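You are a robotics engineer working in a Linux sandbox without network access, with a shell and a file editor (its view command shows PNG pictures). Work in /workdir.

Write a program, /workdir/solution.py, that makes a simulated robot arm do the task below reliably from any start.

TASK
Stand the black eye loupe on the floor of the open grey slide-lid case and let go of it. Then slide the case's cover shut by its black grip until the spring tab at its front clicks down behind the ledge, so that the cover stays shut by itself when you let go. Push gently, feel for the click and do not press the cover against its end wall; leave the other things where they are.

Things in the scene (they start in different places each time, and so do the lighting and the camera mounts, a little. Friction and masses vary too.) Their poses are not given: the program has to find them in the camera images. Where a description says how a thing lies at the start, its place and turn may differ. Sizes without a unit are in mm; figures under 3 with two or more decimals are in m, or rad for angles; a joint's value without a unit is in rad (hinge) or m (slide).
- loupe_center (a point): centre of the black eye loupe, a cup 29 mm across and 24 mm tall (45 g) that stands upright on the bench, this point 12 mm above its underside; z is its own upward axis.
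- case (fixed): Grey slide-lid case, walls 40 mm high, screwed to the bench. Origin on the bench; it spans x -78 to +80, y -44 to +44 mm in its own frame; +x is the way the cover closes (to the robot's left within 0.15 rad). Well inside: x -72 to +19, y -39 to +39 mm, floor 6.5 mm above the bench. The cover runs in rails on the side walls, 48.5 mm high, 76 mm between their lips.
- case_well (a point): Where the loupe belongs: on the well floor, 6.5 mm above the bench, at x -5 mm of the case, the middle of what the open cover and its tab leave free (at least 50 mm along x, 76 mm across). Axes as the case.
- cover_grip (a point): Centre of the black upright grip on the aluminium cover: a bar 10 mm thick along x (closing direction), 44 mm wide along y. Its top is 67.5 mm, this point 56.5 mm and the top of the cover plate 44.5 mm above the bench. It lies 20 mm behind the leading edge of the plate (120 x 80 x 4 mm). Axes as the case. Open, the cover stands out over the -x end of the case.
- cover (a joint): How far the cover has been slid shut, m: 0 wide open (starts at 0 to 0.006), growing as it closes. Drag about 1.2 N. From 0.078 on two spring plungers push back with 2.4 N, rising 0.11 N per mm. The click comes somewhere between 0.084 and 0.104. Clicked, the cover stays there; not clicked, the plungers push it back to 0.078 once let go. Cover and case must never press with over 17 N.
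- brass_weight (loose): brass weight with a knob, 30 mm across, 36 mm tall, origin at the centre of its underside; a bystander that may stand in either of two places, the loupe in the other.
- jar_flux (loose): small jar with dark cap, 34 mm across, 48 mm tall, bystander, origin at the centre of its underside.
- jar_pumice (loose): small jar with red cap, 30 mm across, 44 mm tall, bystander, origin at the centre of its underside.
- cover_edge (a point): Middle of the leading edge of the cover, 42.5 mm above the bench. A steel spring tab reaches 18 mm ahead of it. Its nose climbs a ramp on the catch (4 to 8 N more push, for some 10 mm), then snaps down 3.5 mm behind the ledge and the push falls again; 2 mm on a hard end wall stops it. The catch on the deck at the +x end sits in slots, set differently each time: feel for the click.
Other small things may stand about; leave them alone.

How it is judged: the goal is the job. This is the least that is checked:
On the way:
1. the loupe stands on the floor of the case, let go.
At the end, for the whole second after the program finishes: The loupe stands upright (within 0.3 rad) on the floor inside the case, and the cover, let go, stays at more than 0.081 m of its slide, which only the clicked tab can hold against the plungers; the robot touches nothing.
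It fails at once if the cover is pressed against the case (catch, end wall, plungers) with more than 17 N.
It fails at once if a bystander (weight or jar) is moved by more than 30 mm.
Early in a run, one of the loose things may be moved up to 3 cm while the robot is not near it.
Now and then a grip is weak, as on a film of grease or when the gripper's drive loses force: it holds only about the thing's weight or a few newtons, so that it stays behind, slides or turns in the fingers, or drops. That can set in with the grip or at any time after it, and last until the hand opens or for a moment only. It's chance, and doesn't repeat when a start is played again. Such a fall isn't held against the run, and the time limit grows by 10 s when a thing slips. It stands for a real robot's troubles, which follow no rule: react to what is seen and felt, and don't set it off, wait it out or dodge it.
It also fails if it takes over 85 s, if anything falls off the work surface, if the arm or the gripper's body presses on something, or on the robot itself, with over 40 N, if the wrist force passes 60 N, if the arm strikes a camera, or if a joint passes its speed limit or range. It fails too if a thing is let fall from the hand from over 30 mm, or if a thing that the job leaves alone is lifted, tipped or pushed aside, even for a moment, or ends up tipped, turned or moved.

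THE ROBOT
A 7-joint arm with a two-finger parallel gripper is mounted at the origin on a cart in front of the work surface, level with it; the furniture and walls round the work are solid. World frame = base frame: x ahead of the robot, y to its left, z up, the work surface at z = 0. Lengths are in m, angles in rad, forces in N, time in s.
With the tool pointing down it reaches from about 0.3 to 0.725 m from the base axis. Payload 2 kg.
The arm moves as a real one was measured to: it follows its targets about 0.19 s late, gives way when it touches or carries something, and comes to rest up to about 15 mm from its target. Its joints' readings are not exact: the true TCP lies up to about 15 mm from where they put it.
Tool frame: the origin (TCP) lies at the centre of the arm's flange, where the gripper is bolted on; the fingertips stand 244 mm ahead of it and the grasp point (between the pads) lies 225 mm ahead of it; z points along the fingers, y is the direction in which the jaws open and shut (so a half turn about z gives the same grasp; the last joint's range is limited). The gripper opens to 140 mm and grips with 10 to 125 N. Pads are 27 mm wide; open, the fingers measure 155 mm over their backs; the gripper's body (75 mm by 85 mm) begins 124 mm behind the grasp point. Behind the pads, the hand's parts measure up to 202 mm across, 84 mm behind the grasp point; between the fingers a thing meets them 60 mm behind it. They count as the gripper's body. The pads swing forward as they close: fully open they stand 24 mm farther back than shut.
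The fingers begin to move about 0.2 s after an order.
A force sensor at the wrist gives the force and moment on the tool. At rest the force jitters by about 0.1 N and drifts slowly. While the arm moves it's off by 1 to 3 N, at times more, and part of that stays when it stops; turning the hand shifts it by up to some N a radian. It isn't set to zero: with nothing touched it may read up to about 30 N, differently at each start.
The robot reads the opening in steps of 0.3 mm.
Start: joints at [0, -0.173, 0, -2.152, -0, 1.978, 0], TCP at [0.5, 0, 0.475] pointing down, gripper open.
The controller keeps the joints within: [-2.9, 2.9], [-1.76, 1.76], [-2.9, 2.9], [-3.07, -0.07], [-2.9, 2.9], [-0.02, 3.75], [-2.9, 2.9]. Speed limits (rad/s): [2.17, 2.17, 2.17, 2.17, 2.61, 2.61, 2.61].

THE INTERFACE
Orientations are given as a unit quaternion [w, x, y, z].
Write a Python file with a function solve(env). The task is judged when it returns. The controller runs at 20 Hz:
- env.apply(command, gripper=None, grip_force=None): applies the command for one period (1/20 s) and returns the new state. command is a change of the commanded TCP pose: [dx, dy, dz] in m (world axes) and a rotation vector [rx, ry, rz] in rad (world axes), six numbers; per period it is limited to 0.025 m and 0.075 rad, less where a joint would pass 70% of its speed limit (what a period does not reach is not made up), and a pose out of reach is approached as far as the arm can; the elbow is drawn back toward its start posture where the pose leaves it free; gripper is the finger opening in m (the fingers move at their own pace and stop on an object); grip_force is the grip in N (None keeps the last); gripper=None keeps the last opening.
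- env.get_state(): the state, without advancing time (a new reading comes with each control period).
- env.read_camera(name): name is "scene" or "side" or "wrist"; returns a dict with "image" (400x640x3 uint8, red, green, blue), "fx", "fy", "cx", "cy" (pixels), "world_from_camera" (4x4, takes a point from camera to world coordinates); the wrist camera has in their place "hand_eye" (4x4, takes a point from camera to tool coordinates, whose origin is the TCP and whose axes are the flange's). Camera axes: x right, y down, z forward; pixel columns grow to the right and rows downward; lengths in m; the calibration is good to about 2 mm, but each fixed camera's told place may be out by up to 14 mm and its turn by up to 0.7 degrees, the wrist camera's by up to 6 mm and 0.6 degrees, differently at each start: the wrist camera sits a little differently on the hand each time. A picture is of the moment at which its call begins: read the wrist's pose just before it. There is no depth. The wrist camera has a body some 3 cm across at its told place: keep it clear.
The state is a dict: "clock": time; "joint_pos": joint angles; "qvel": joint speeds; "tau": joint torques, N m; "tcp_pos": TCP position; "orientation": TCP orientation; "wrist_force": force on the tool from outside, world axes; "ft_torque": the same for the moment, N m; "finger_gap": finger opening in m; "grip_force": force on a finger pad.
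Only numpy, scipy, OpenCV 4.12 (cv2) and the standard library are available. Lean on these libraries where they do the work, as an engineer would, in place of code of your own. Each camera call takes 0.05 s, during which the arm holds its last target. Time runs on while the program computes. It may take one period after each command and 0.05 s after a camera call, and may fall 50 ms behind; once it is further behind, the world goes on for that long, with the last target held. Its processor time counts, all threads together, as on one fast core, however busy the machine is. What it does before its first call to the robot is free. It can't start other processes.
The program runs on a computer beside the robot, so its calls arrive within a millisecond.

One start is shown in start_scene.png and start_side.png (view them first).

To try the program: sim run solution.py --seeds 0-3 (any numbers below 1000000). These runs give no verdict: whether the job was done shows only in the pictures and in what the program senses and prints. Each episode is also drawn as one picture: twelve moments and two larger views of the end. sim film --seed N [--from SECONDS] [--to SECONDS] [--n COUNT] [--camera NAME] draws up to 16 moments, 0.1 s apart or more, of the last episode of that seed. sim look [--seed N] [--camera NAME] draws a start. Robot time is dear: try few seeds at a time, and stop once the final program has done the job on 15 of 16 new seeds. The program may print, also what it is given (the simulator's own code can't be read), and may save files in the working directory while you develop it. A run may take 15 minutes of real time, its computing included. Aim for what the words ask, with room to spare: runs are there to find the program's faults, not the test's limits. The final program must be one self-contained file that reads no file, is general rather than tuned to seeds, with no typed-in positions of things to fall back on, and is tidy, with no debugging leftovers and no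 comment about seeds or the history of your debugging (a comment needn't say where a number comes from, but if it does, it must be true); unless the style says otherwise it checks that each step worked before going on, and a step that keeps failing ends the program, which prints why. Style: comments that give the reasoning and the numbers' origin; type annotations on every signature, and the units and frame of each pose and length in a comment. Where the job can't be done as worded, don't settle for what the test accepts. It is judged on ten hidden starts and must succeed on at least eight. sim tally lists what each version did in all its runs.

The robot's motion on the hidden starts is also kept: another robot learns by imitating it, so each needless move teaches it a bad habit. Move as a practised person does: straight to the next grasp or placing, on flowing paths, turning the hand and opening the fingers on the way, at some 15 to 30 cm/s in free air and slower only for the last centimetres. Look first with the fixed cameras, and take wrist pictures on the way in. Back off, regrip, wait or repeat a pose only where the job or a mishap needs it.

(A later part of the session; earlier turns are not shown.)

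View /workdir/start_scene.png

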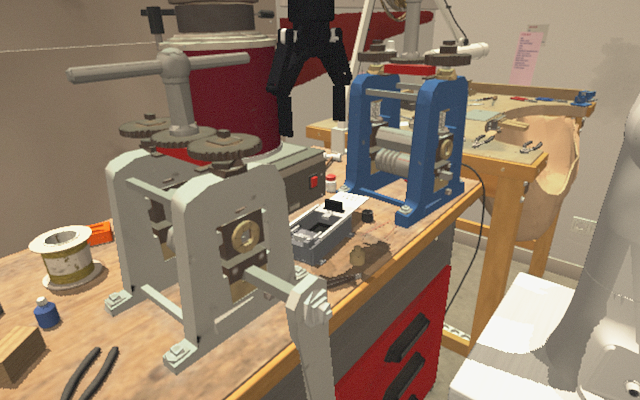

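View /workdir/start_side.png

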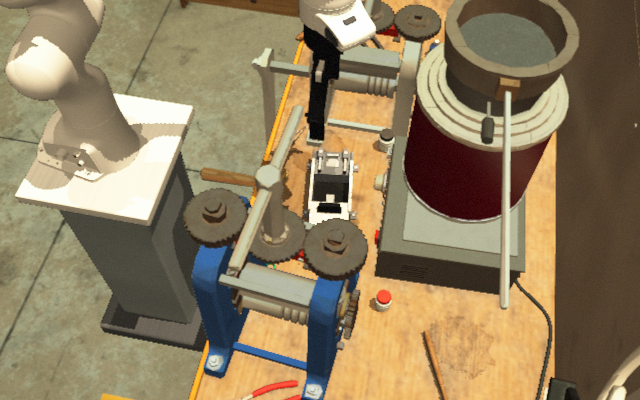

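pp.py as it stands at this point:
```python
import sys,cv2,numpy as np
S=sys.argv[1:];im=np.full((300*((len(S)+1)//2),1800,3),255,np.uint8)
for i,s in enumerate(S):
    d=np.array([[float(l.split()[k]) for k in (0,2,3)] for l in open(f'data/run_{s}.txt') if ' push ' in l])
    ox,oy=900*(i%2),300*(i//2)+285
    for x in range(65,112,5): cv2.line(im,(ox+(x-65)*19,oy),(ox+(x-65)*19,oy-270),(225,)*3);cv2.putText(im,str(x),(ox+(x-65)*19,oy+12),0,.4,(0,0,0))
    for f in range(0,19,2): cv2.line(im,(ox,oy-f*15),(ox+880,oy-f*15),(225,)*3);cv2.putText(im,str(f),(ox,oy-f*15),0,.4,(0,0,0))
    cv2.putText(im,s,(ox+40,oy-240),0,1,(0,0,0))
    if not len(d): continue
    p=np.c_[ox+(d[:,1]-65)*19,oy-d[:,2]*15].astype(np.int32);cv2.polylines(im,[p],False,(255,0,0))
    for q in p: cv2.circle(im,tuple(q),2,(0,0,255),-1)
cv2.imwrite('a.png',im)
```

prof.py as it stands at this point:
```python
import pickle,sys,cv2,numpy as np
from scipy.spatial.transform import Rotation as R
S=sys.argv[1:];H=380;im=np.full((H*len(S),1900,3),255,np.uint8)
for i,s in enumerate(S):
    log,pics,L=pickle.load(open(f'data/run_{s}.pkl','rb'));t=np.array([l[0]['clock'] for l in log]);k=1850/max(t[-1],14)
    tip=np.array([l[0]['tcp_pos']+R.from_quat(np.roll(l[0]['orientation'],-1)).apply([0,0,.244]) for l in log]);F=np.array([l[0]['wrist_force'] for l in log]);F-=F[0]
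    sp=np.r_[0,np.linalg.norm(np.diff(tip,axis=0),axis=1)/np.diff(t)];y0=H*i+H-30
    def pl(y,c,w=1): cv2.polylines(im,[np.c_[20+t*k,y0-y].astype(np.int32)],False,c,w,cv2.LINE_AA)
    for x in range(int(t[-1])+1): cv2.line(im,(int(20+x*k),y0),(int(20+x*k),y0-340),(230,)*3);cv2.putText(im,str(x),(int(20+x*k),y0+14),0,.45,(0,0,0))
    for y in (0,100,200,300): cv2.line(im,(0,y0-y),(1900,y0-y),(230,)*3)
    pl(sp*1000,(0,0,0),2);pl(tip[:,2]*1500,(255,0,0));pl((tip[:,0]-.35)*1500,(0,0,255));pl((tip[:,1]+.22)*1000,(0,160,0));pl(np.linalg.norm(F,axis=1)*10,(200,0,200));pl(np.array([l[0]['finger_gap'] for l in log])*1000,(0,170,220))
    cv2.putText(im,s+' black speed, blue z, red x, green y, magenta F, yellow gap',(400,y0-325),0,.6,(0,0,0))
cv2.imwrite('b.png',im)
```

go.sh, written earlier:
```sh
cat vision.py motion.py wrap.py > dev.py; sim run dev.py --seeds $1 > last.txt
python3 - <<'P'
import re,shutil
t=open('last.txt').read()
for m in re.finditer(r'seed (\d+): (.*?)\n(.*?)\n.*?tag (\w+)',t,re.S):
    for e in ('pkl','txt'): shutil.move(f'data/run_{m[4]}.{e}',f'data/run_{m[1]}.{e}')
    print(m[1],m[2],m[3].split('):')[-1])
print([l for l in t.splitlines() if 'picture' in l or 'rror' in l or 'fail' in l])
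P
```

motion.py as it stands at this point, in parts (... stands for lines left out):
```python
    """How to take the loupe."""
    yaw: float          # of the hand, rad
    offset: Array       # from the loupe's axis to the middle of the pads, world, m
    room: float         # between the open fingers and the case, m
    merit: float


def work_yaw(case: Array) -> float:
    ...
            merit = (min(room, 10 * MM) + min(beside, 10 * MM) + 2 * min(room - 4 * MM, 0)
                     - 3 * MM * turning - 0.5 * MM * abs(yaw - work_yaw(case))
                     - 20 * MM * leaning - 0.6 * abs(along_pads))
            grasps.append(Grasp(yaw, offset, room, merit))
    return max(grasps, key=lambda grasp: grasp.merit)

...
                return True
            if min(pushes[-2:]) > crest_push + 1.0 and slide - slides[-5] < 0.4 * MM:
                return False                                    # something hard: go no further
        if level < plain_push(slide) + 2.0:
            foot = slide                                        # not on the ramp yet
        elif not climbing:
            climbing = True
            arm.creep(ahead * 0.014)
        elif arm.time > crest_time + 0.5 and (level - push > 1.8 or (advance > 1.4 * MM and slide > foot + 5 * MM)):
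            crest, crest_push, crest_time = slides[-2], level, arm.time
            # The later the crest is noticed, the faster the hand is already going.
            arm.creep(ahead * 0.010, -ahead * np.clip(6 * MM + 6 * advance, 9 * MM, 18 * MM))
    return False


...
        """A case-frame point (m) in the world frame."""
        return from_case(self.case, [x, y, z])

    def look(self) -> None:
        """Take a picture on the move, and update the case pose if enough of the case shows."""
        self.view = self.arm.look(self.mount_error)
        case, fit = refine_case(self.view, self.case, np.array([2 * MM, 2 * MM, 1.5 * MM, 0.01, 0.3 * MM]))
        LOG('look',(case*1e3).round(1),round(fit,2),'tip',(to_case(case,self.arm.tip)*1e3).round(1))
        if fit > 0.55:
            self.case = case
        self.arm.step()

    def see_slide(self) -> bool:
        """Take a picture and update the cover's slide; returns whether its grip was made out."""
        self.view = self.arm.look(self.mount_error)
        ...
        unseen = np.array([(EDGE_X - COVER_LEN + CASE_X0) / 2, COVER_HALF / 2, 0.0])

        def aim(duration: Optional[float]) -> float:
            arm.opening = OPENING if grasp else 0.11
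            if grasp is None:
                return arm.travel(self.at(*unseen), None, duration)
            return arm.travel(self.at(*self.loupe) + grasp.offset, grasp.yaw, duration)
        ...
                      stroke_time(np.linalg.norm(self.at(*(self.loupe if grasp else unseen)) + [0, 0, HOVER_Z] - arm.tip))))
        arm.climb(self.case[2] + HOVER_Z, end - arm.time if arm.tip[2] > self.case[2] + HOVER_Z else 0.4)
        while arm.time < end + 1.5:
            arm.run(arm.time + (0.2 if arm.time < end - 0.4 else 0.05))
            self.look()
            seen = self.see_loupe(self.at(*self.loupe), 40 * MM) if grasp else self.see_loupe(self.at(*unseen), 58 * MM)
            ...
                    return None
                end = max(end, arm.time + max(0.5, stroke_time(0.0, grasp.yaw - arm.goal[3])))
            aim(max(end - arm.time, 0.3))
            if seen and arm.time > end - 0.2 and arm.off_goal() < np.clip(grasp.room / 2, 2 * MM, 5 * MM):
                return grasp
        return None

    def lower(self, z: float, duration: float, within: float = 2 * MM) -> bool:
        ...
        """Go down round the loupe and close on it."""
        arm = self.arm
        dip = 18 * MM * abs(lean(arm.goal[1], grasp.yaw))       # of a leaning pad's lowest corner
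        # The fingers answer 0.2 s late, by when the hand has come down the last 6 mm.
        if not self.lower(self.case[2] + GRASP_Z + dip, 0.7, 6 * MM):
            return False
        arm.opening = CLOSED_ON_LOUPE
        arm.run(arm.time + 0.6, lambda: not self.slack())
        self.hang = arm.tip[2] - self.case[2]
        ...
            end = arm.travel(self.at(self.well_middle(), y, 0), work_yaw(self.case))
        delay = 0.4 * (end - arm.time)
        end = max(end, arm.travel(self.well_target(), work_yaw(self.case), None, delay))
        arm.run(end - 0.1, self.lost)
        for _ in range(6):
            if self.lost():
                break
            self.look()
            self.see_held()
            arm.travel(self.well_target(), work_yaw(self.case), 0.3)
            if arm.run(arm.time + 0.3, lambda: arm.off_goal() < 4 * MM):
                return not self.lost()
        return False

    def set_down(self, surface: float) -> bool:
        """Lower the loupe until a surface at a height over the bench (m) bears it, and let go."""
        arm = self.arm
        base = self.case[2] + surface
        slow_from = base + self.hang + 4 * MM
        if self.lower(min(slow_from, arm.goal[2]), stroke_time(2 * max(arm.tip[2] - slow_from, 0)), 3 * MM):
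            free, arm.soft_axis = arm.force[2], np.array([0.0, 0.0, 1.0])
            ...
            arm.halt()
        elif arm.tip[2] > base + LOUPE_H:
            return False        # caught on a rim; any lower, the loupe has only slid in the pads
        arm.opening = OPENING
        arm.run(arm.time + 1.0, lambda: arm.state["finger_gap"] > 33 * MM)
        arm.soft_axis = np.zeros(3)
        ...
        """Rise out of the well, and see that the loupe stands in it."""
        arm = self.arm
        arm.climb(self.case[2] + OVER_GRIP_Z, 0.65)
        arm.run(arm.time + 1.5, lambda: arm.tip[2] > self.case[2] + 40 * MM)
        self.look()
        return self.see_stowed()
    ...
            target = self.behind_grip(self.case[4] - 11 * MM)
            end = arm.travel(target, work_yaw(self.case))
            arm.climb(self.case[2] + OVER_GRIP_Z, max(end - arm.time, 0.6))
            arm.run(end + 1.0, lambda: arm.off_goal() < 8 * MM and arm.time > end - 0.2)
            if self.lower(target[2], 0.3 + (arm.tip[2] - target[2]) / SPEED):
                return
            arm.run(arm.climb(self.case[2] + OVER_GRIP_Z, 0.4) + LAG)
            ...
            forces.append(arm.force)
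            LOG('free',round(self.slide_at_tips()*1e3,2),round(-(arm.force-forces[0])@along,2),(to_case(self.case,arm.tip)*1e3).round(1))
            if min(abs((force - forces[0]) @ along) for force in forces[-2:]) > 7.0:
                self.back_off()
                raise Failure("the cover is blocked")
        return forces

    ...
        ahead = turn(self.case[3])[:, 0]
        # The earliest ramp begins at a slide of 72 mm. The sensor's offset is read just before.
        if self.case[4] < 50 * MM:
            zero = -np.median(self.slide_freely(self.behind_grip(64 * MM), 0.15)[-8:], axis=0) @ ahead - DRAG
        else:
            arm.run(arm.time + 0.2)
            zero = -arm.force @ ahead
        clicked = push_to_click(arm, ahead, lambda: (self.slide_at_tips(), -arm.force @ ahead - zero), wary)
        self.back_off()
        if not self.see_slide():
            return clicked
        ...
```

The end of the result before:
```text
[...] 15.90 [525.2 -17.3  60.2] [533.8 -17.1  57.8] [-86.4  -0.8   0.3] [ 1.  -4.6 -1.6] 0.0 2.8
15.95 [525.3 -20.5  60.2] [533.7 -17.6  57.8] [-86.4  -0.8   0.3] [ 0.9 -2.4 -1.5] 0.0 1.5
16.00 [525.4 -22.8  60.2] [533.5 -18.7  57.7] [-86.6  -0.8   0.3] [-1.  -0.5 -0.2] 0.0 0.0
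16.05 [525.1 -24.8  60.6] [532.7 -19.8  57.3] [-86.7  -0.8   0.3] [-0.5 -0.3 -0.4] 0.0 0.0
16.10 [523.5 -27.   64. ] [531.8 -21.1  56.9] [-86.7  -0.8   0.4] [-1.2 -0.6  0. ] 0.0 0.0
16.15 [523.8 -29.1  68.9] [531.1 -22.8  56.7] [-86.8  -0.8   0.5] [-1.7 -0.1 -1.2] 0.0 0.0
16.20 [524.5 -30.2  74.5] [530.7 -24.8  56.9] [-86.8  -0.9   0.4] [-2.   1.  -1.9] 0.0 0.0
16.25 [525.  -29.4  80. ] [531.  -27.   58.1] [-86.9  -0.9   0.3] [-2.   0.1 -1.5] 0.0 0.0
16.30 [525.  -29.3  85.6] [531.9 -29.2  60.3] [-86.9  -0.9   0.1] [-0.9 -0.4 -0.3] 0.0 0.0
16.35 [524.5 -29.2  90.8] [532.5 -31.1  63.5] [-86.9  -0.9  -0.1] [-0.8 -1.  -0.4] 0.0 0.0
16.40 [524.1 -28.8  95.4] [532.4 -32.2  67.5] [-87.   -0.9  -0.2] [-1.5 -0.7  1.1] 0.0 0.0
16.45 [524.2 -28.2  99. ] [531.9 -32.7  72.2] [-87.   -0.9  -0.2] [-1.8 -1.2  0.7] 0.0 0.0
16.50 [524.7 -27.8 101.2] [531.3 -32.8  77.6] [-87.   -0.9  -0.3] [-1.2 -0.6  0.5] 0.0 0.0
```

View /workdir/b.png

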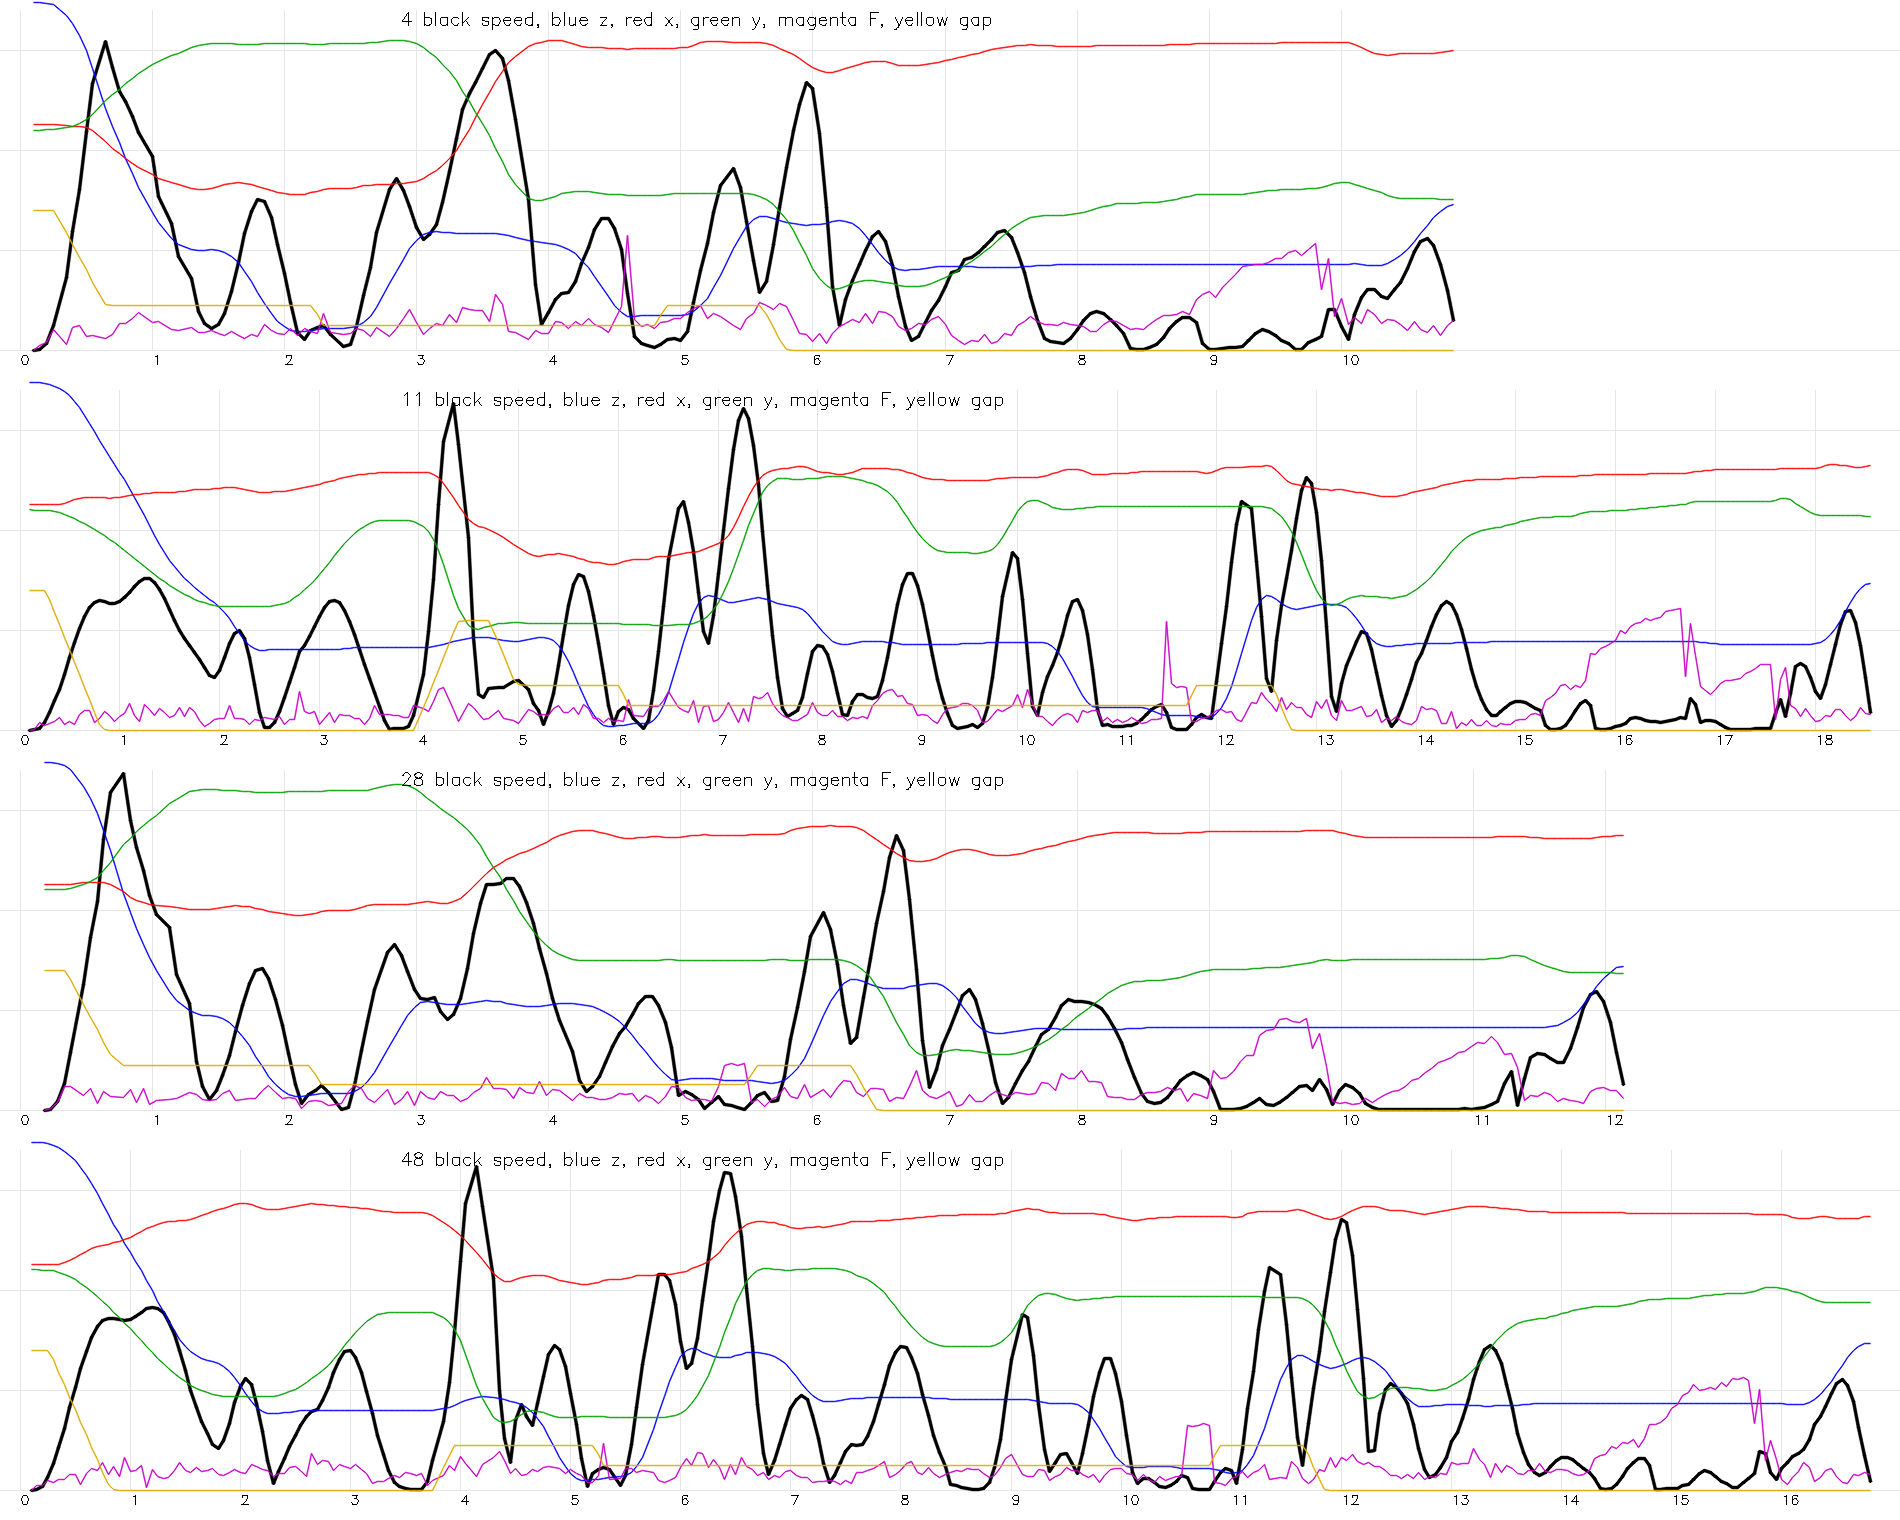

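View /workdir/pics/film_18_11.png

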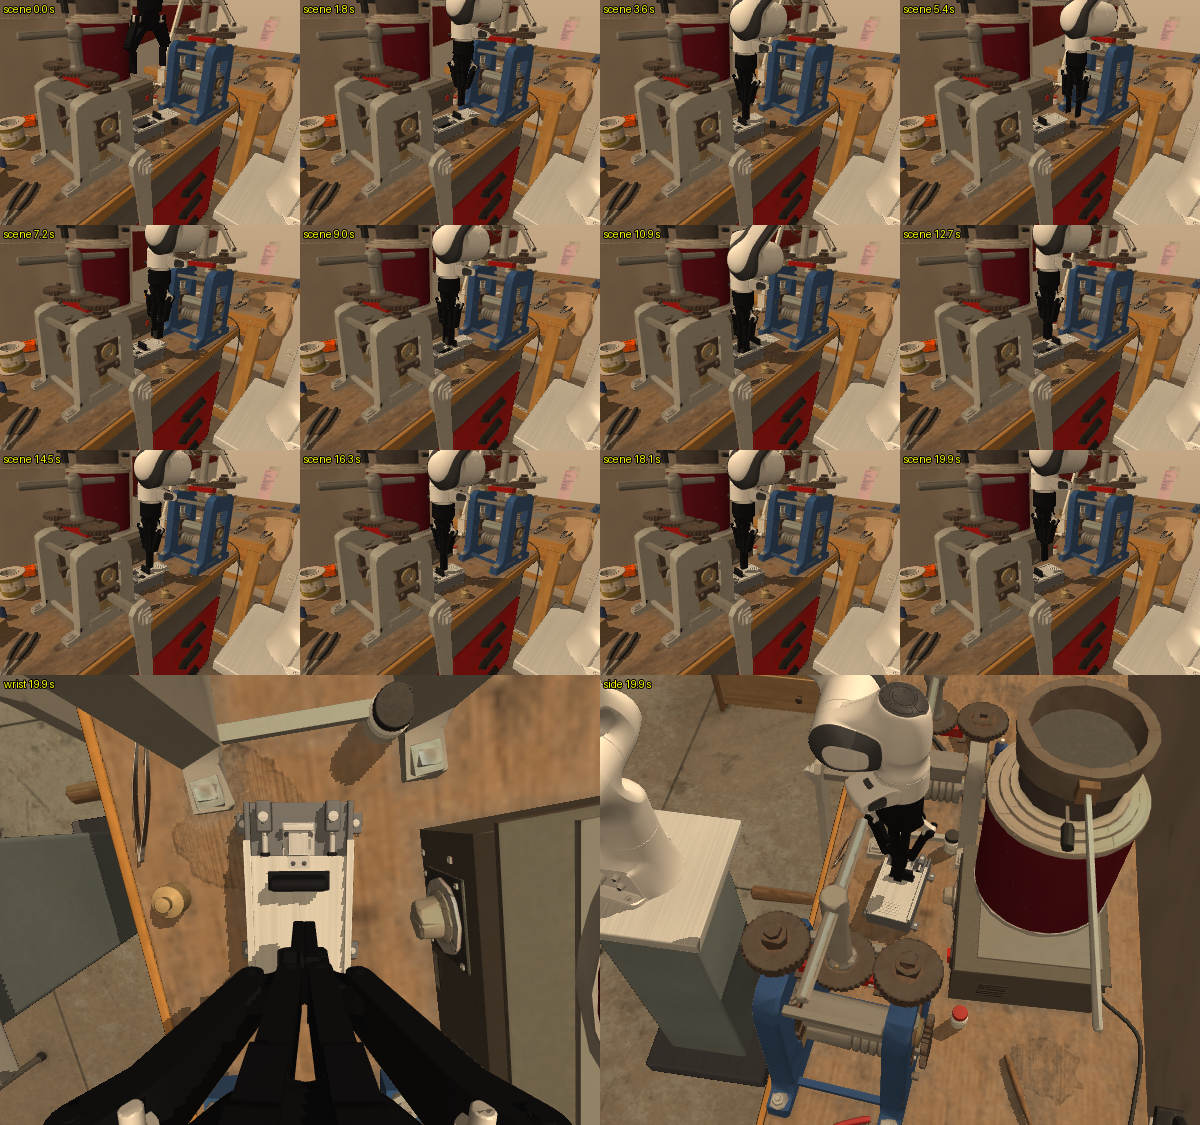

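```bash
cd /workdir; python3 - <<'E'
s=open('motion.py').read()
def rep(a,b,n=1):
    global s
    assert s.count(a)>=1,a
    s=s.replace(a,b)
rep('''        elif arm.time > crest_time + 0.5 and (level - push > 1.8 or (advance > 1.4 * MM and slide > foot + 5 * MM)):
''','''        elif arm.time > crest_time + 0.5 and (level - push > 1.8 or lurch or overdue):
''')
rep('''        if level < plain_push(slide) + 2.0:
''','''        lurch = advance > 1.4 * MM and slide > foot + 5 * MM    # other signs of the crest
        overdue = crest is None and slide > foot + 8 * MM
        if level < plain_push(slide) + 2.0:
''')
rep('''            # The later the crest is noticed, the faster the hand is already going.
            arm.creep(ahead * 0.010, -ahead * np.clip(6 * MM + 6 * advance, 9 * MM, 18 * MM))
''','''            # Ease off by more the harder the push was, and the faster the hand already goes.
            arm.creep(ahead * 0.013, -ahead * (0.85 * MM * level + 6 * max(advance - 0.9 * MM, 0.0)))
''')
rep('''    room: float         # between the open fingers and the case, m
''','''    room: float         # between the open fingers and the case, m
    beside: float       # the same for other things, m
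''')
rep("Grasp(yaw, offset, room, merit)","Grasp(yaw, offset, room, beside, merit)")
rep('''    def look(self) -> None:
        """Take a picture on the move, and update the case pose if enough of the case shows."""
        self.view = self.arm.look(self.mount_error)
        case, fit = refine_case(self.view, self.case, np.array([2 * MM, 2 * MM, 1.5 * MM, 0.01, 0.3 * MM]))
''','''    def look(self) -> bool:
        """Take a picture on the move; returns whether enough of the case showed to update its pose."""
        self.view = self.arm.look(self.mount_error)
        # A cover that has been pushed is less well known, and hides the edges that give the height.
        height, slide = (1.5 * MM, 0.3 * MM) if self.cover_open() else (0.3 * MM, 2 * MM)
        case, fit = refine_case(self.view, self.case, np.array([2 * MM, 2 * MM, height, 0.01, slide]))
''')
rep('''            self.case = case
        self.arm.step()
''','''            self.case = case
        self.arm.step()
        return fit > 0.55
''')
rep('''            if seen and arm.time > end - 0.2 and arm.off_goal() < np.clip(grasp.room / 2, 2 * MM, 5 * MM):
                return grasp
''','''            # Where there is room, the way down begins before the hand has quite arrived.
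            if seen and arm.time > end - 0.25 and arm.off_goal() < np.clip(
                    min(grasp.room, max(grasp.beside, 9 * MM)) - 3 * MM, 2 * MM, 18 * MM):
                return grasp
''')
rep("arm.run(arm.time + (0.2 if arm.time < end - 0.4 else 0.05))","arm.run(min(arm.time + 0.25, max(end - 0.35, arm.time + 0.01)))")
rep('''        # The fingers answer 0.2 s late, by when the hand has come down the last 6 mm.
        if not self.lower(self.case[2] + GRASP_Z + dip, 0.7, 6 * MM):
            return False
''','''        arm.climb(self.case[2] + GRASP_Z + dip, 0.75)
        arm.run(arm.time + 0.1)
        self.look()
        if self.see_loupe(self.at(*self.loupe), 8 * MM):
            arm.travel(self.at(*self.loupe) + grasp.offset, None, 0.25)
        # The fingers answer 0.2 s late, by when the hand has come down the last 6 mm.
        if not self.lower(self.case[2] + GRASP_Z + dip, 0.5, 6 * MM):
            return False
''')
rep('''        arm.run(end - 0.1, self.lost)
        for _ in range(6):
            if self.lost():
                break
            self.look()
            self.see_held()
            arm.travel(self.well_target(), work_yaw(self.case), 0.3)
            if arm.run(arm.time + 0.3, lambda: arm.off_goal() < 4 * MM):
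                return not self.lost()
        return False
''','''        arm.run(end - 0.15, self.lost)
        while arm.time < end + 2.0 and not self.lost():
            fresh = self.look()
            self.see_held()
            arm.travel(self.well_target(), work_yaw(self.case), 0.3)
            if (fresh or arm.time > end + 0.4) and arm.off_goal() < 10 * MM:
                return True
        return False
''')
a=s.index("        slow_from = base");b=s.index("        arm.opening = OPENING\n        arm.run(arm.time + 1.0, lambda: arm.state[\"finger_gap\"] > 33")
s=s[:a]+'''        # A stroke down to 7 mm above the surface, on top of a creep that then finds it.
        slow_from, creep = min(base + self.hang + 7 * MM, arm.goal[2]), 0.02
        duration = stroke_time(2 * (arm.goal[2] - slow_from))
        arm.creep(np.array([0, 0, -creep]))
        if self.lower(slow_from + creep * duration, duration, 0.0):
            arm.run(arm.time + 0.1)
            free, arm.soft_axis = arm.force[2], np.array([0.0, 0.0, 1.0])
            arm.run(arm.time + 1.5, lambda: arm.force[2] - free > 3.5 or arm.tip[2] < base + 1.5 * MM)
            LOG('down',(to_case(self.case,arm.tip)*1e3).round(1),arm.force[2]-free,(arm.tip[2]-base-self.hang)*1e3)
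            arm.halt()
            arm.climb(arm.tip[2] - MM, 0.1)
        elif arm.tip[2] > base + LOUPE_H:
            return False        # caught on a rim; any lower, the loupe has only slid in the pads
'''+s[b:]
rep("arm.tip[2] > self.case[2] + 40 * MM)","arm.tip[2] > self.case[2] + 27 * MM)")
rep("lambda: arm.off_goal() < 8 * MM and arm.time > end - 0.2)\n            if self.lower(target[2], 0.3 + (arm.tip[2] - target[2]) / SPEED):",
    "lambda: arm.off_goal() < 22 * MM and arm.time > end - 0.15)\n            if self.lower(target[2], 0.5, 8 * MM):")
rep("self.behind_grip(64 * MM), 0.15)","self.behind_grip(62 * MM), 0.25)")
rep('''        self.back_off()
        if not self.see_slide():''','''        LOG('clicked',clicked,self.slide_at_tips())
        _s=arm.step;_m=[]
        def st(): _s();_m.append((round(self.slide_at_tips()*1e3,1),round(float(-arm.force@ahead-zero),1)))
        arm.step=st
        self.back_off()
        arm.step=_s;LOG('after',np.array(_m[:5]).tolist())
        if not self.see_slide():''')
open('motion.py','w').write(s)
E
cat > summ.sh <<'E'
grep -E "Done|Stop" last.txt | sort | uniq -c
for s in $@; do echo == $s; grep -E 'Grasp|gripped|down|blocked|stowed|slide |clicked|after|Error|Trace' data/run_$s.txt | sed -e 's/np.float64//g' -e 's/\(\.[0-9][0-9][0-9][0-9]\)[0-9]*/\1/g'; done
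E
bash go.sh 100-107; bash summ.sh $(seq 100 107); python3 pp.py $(seq 100 107); python3 prof.py 100 101 102 103
```

View /workdir/b.png

View /workdir/a.png

```text
100 ran (18.21 s, 0.26 s of it while the program computed)  {'wrist_N': 12.55, 'joint_speed': 0.45}
101 ran (12.29 s, 0.09 s of it while the program computed)  {'wrist_N': 11.29, 'joint_speed': 0.55}
102 ran (13.07 s, 0.17 s of it while the program computed)  {'wrist_N': 12.38, 'joint_speed': 0.56}
103 ran (14.17 s, 0.12 s of it while the program computed)  {'wrist_N': 11.67, 'joint_speed': 0.45}
104 ran (13.1 s)  {'wrist_N': 13.83, 'joint_speed': 0.62}
105 ran (13.0 s)  {'wrist_N': 11.12, 'joint_speed': 0.56}
106 ran (13.41 s, 0.06 s of it while the program computed)  {'wrist_N': 9.38, 'joint_speed': 0.48}
107 ran (12.22 s, 0.07 s of it while the program computed)  {'wrist_N': 11.88, 'joint_speed': 0.42}
['seed 100 drawn, picture: /workdir/pics/film_26_100.png', 'seed 101 drawn, picture: /workdir/pics/film_26_101.png', 'seed 102 drawn, picture: /workdir/pics/film_26_102.png', 'seed 103 drawn, picture: /workdir/pics/film_26_103.png', 'seed 104 drawn, picture: /workdir/pics/film_26_104.png', 'seed 105 drawn, picture: /workdir/pics/film_26_105.png', 'seed 106 drawn, picture: /workdir/pics/film_26_106.png', 'seed 107 drawn, picture: /workdir/pics/film_26_107.png']
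      8     Done: the loupe is in the case and the cover is latched.
== 100
4.49 Grasp(yaw=(-1.7167), offset=array([-0., -0.,  0.]), room=(0.0157), beside=np.float32(0.1), merit=(0.0181)) 0.0902
5.94 gripped 0.0249 29.2539 [0.23 1.84 7.55]
10.94 down [-9.2 -0.4 12.9] 14.5531 -1.1344
11.69 stowed [-6.77 -1.14  6.5 ] 0.4316
15.79 clicked True 0.0933
16.69 after [[93.7, 1.6], [92.1, 1.9], [90.5, -0.4], [89.2, 0.1], [87.9, -0.1]]
16.74 slide 0.092 0.45
== 101
0.14 Grasp(yaw=(-1.5411), offset=array([ 0., -0.,  0.]), room=(0.0259), beside=np.float32(0.012), merit=(0.0153)) 0.0
2.74 gripped 0.0249 29.1501 [0.95 2.45 6.16]
5.39 down [-8.9  0.6 13.4] 6.7895 0.7704
6.14 stowed [-9.24  0.11  6.5 ] 0.5400
10.04 clicked True 0.0854
10.94 after [[87.8, 11.1], [86.4, 0.8], [84.0, -0.1], [81.1, -0.7], [77.9, -0.9]]
10.99 slide 0.085 0.52
== 102
0.22 Grasp(yaw=(-1.6336), offset=array([-0., -0.,  0.]), room=(0.0153), beside=np.float32(0.0365), merit=(0.0150)) 0.0
2.87 gripped 0.0252 28.8249 [-0.8   2.16  6.28]
5.47 down [-10.2   0.5  11.5] 9.4457 -1.3041
6.22 stowed [-8.29 -0.53  6.5 ] 0.4232
10.82 clicked True 0.0957
11.72 after [[97.4, 4.6], [97.8, 3.7], [96.4, 1.7], [93.7, -0.4], [91.2, -0.6]]
11.77 slide 0.096 0.58
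== 103
0.17 Grasp(yaw=(-1.4709), offset=array([ 0., -0.,  0.]), room=(0.0202), beside=np.float32(0.0116), merit=(0.0149)) 0.0311
2.02 Grasp(yaw=(-1.4581), offset=array([ 0., -0.,  0.]), room=(0.0344), beside=np.float32(0.012), merit=(0.0187)) 0.0617
3.47 gripped 0.0243 30.9973 [1.06 1.55 6.68]
6.02 down [-10.5   0.9  15.5] 10.7682 2.2975
6.72 stowed [-11.36   0.03   6.5 ] 0.4229
11.92 clicked True 0.1017
12.82 after [[103.4, 13.4], [102.8, 4.8], [101.3, 3.2], [98.7, -0.8], [96.0, -0.7]]
12.87 slide 0.1 0.28
== 104
0.05 Grasp(yaw=(-0.4640), offset=array([ 0., -0.,  0.]), room=(0.0102), beside=np.float32(0.0140), merit=(0.0143)) 0.0
2.10 gripped 0.0246 30.9364 [-0.61  2.54  4.75]
5.25 down [-8.5  0.4 11.2] 7.5019 -0.0075
6.00 stowed [-10.45  -0.97   6.5 ] 0.4959
10.85 clicked True 0.0993
11.75 after [[99.1, 3.6], [98.9, 2.2], [97.7, 2.2], [96.0, -0.7], [94.7, -0.3]]
11.80 slide 0.098 0.33
== 105
0.05 Grasp(yaw=(-1.5604), offset=array([ 0., -0.,  0.]), room=(0.0169), beside=np.float32(0.0260), merit=(0.0148)) -0.0234
2.65 gripped 0.0249 28.9427 [-1.1   2.37  6.65]
5.25 down [-9.7  0.7 11.9] 6.9972 -1.2876
6.00 stowed [-7.77 -0.92  6.5 ] 0.5033
10.75 clicked True 0.0996
11.65 after [[100.8, 5.7], [100.8, 4.3], [99.4, 2.3], [97.4, 0.6], [95.7, -0.0]]
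11.70 slide 0.1 0.57
== 106
0.11 Grasp(yaw=(-1.5797), offset=array([-0., -0.,  0.]), room=(0.0783), beside=np.float32(0.0152), merit=(0.0137)) 0.0738
2.81 gripped 0.0246 30.3840 [1.02 2.39 6.76]
5.86 down [-9.7  0.7 13.3] 8.9277 0.0508
6.61 stowed [-9.77  0.08  6.5 ] 0.3529
11.16 clicked True 0.0915
12.06 after [[93.7, 5.8], [93.8, 4.5], [92.0, 0.7], [89.0, -0.3], [85.7, -0.9]]
12.11 slide 0.092 0.41
== 107
0.12 Grasp(yaw=(-0.6224), offset=array([ 0., -0.,  0.]), room=(0.0236), beside=np.float32(0.0146), merit=(0.0150)) 0.0
2.17 gripped 0.0252 29.2781 [-0.12  2.51  5.44]
4.92 down [-7.6  0.4 12.4] 15.4086 0.4323
5.67 stowed [-8.68  0.45  6.5 ] 0.5269
9.97 clicked True 0.0951
10.88 after [[96.0, 3.6], [95.3, 2.1], [93.5, 0.2], [91.6, 0.6], [89.6, 0.4]]
10.93 slide 0.095 0.62
```

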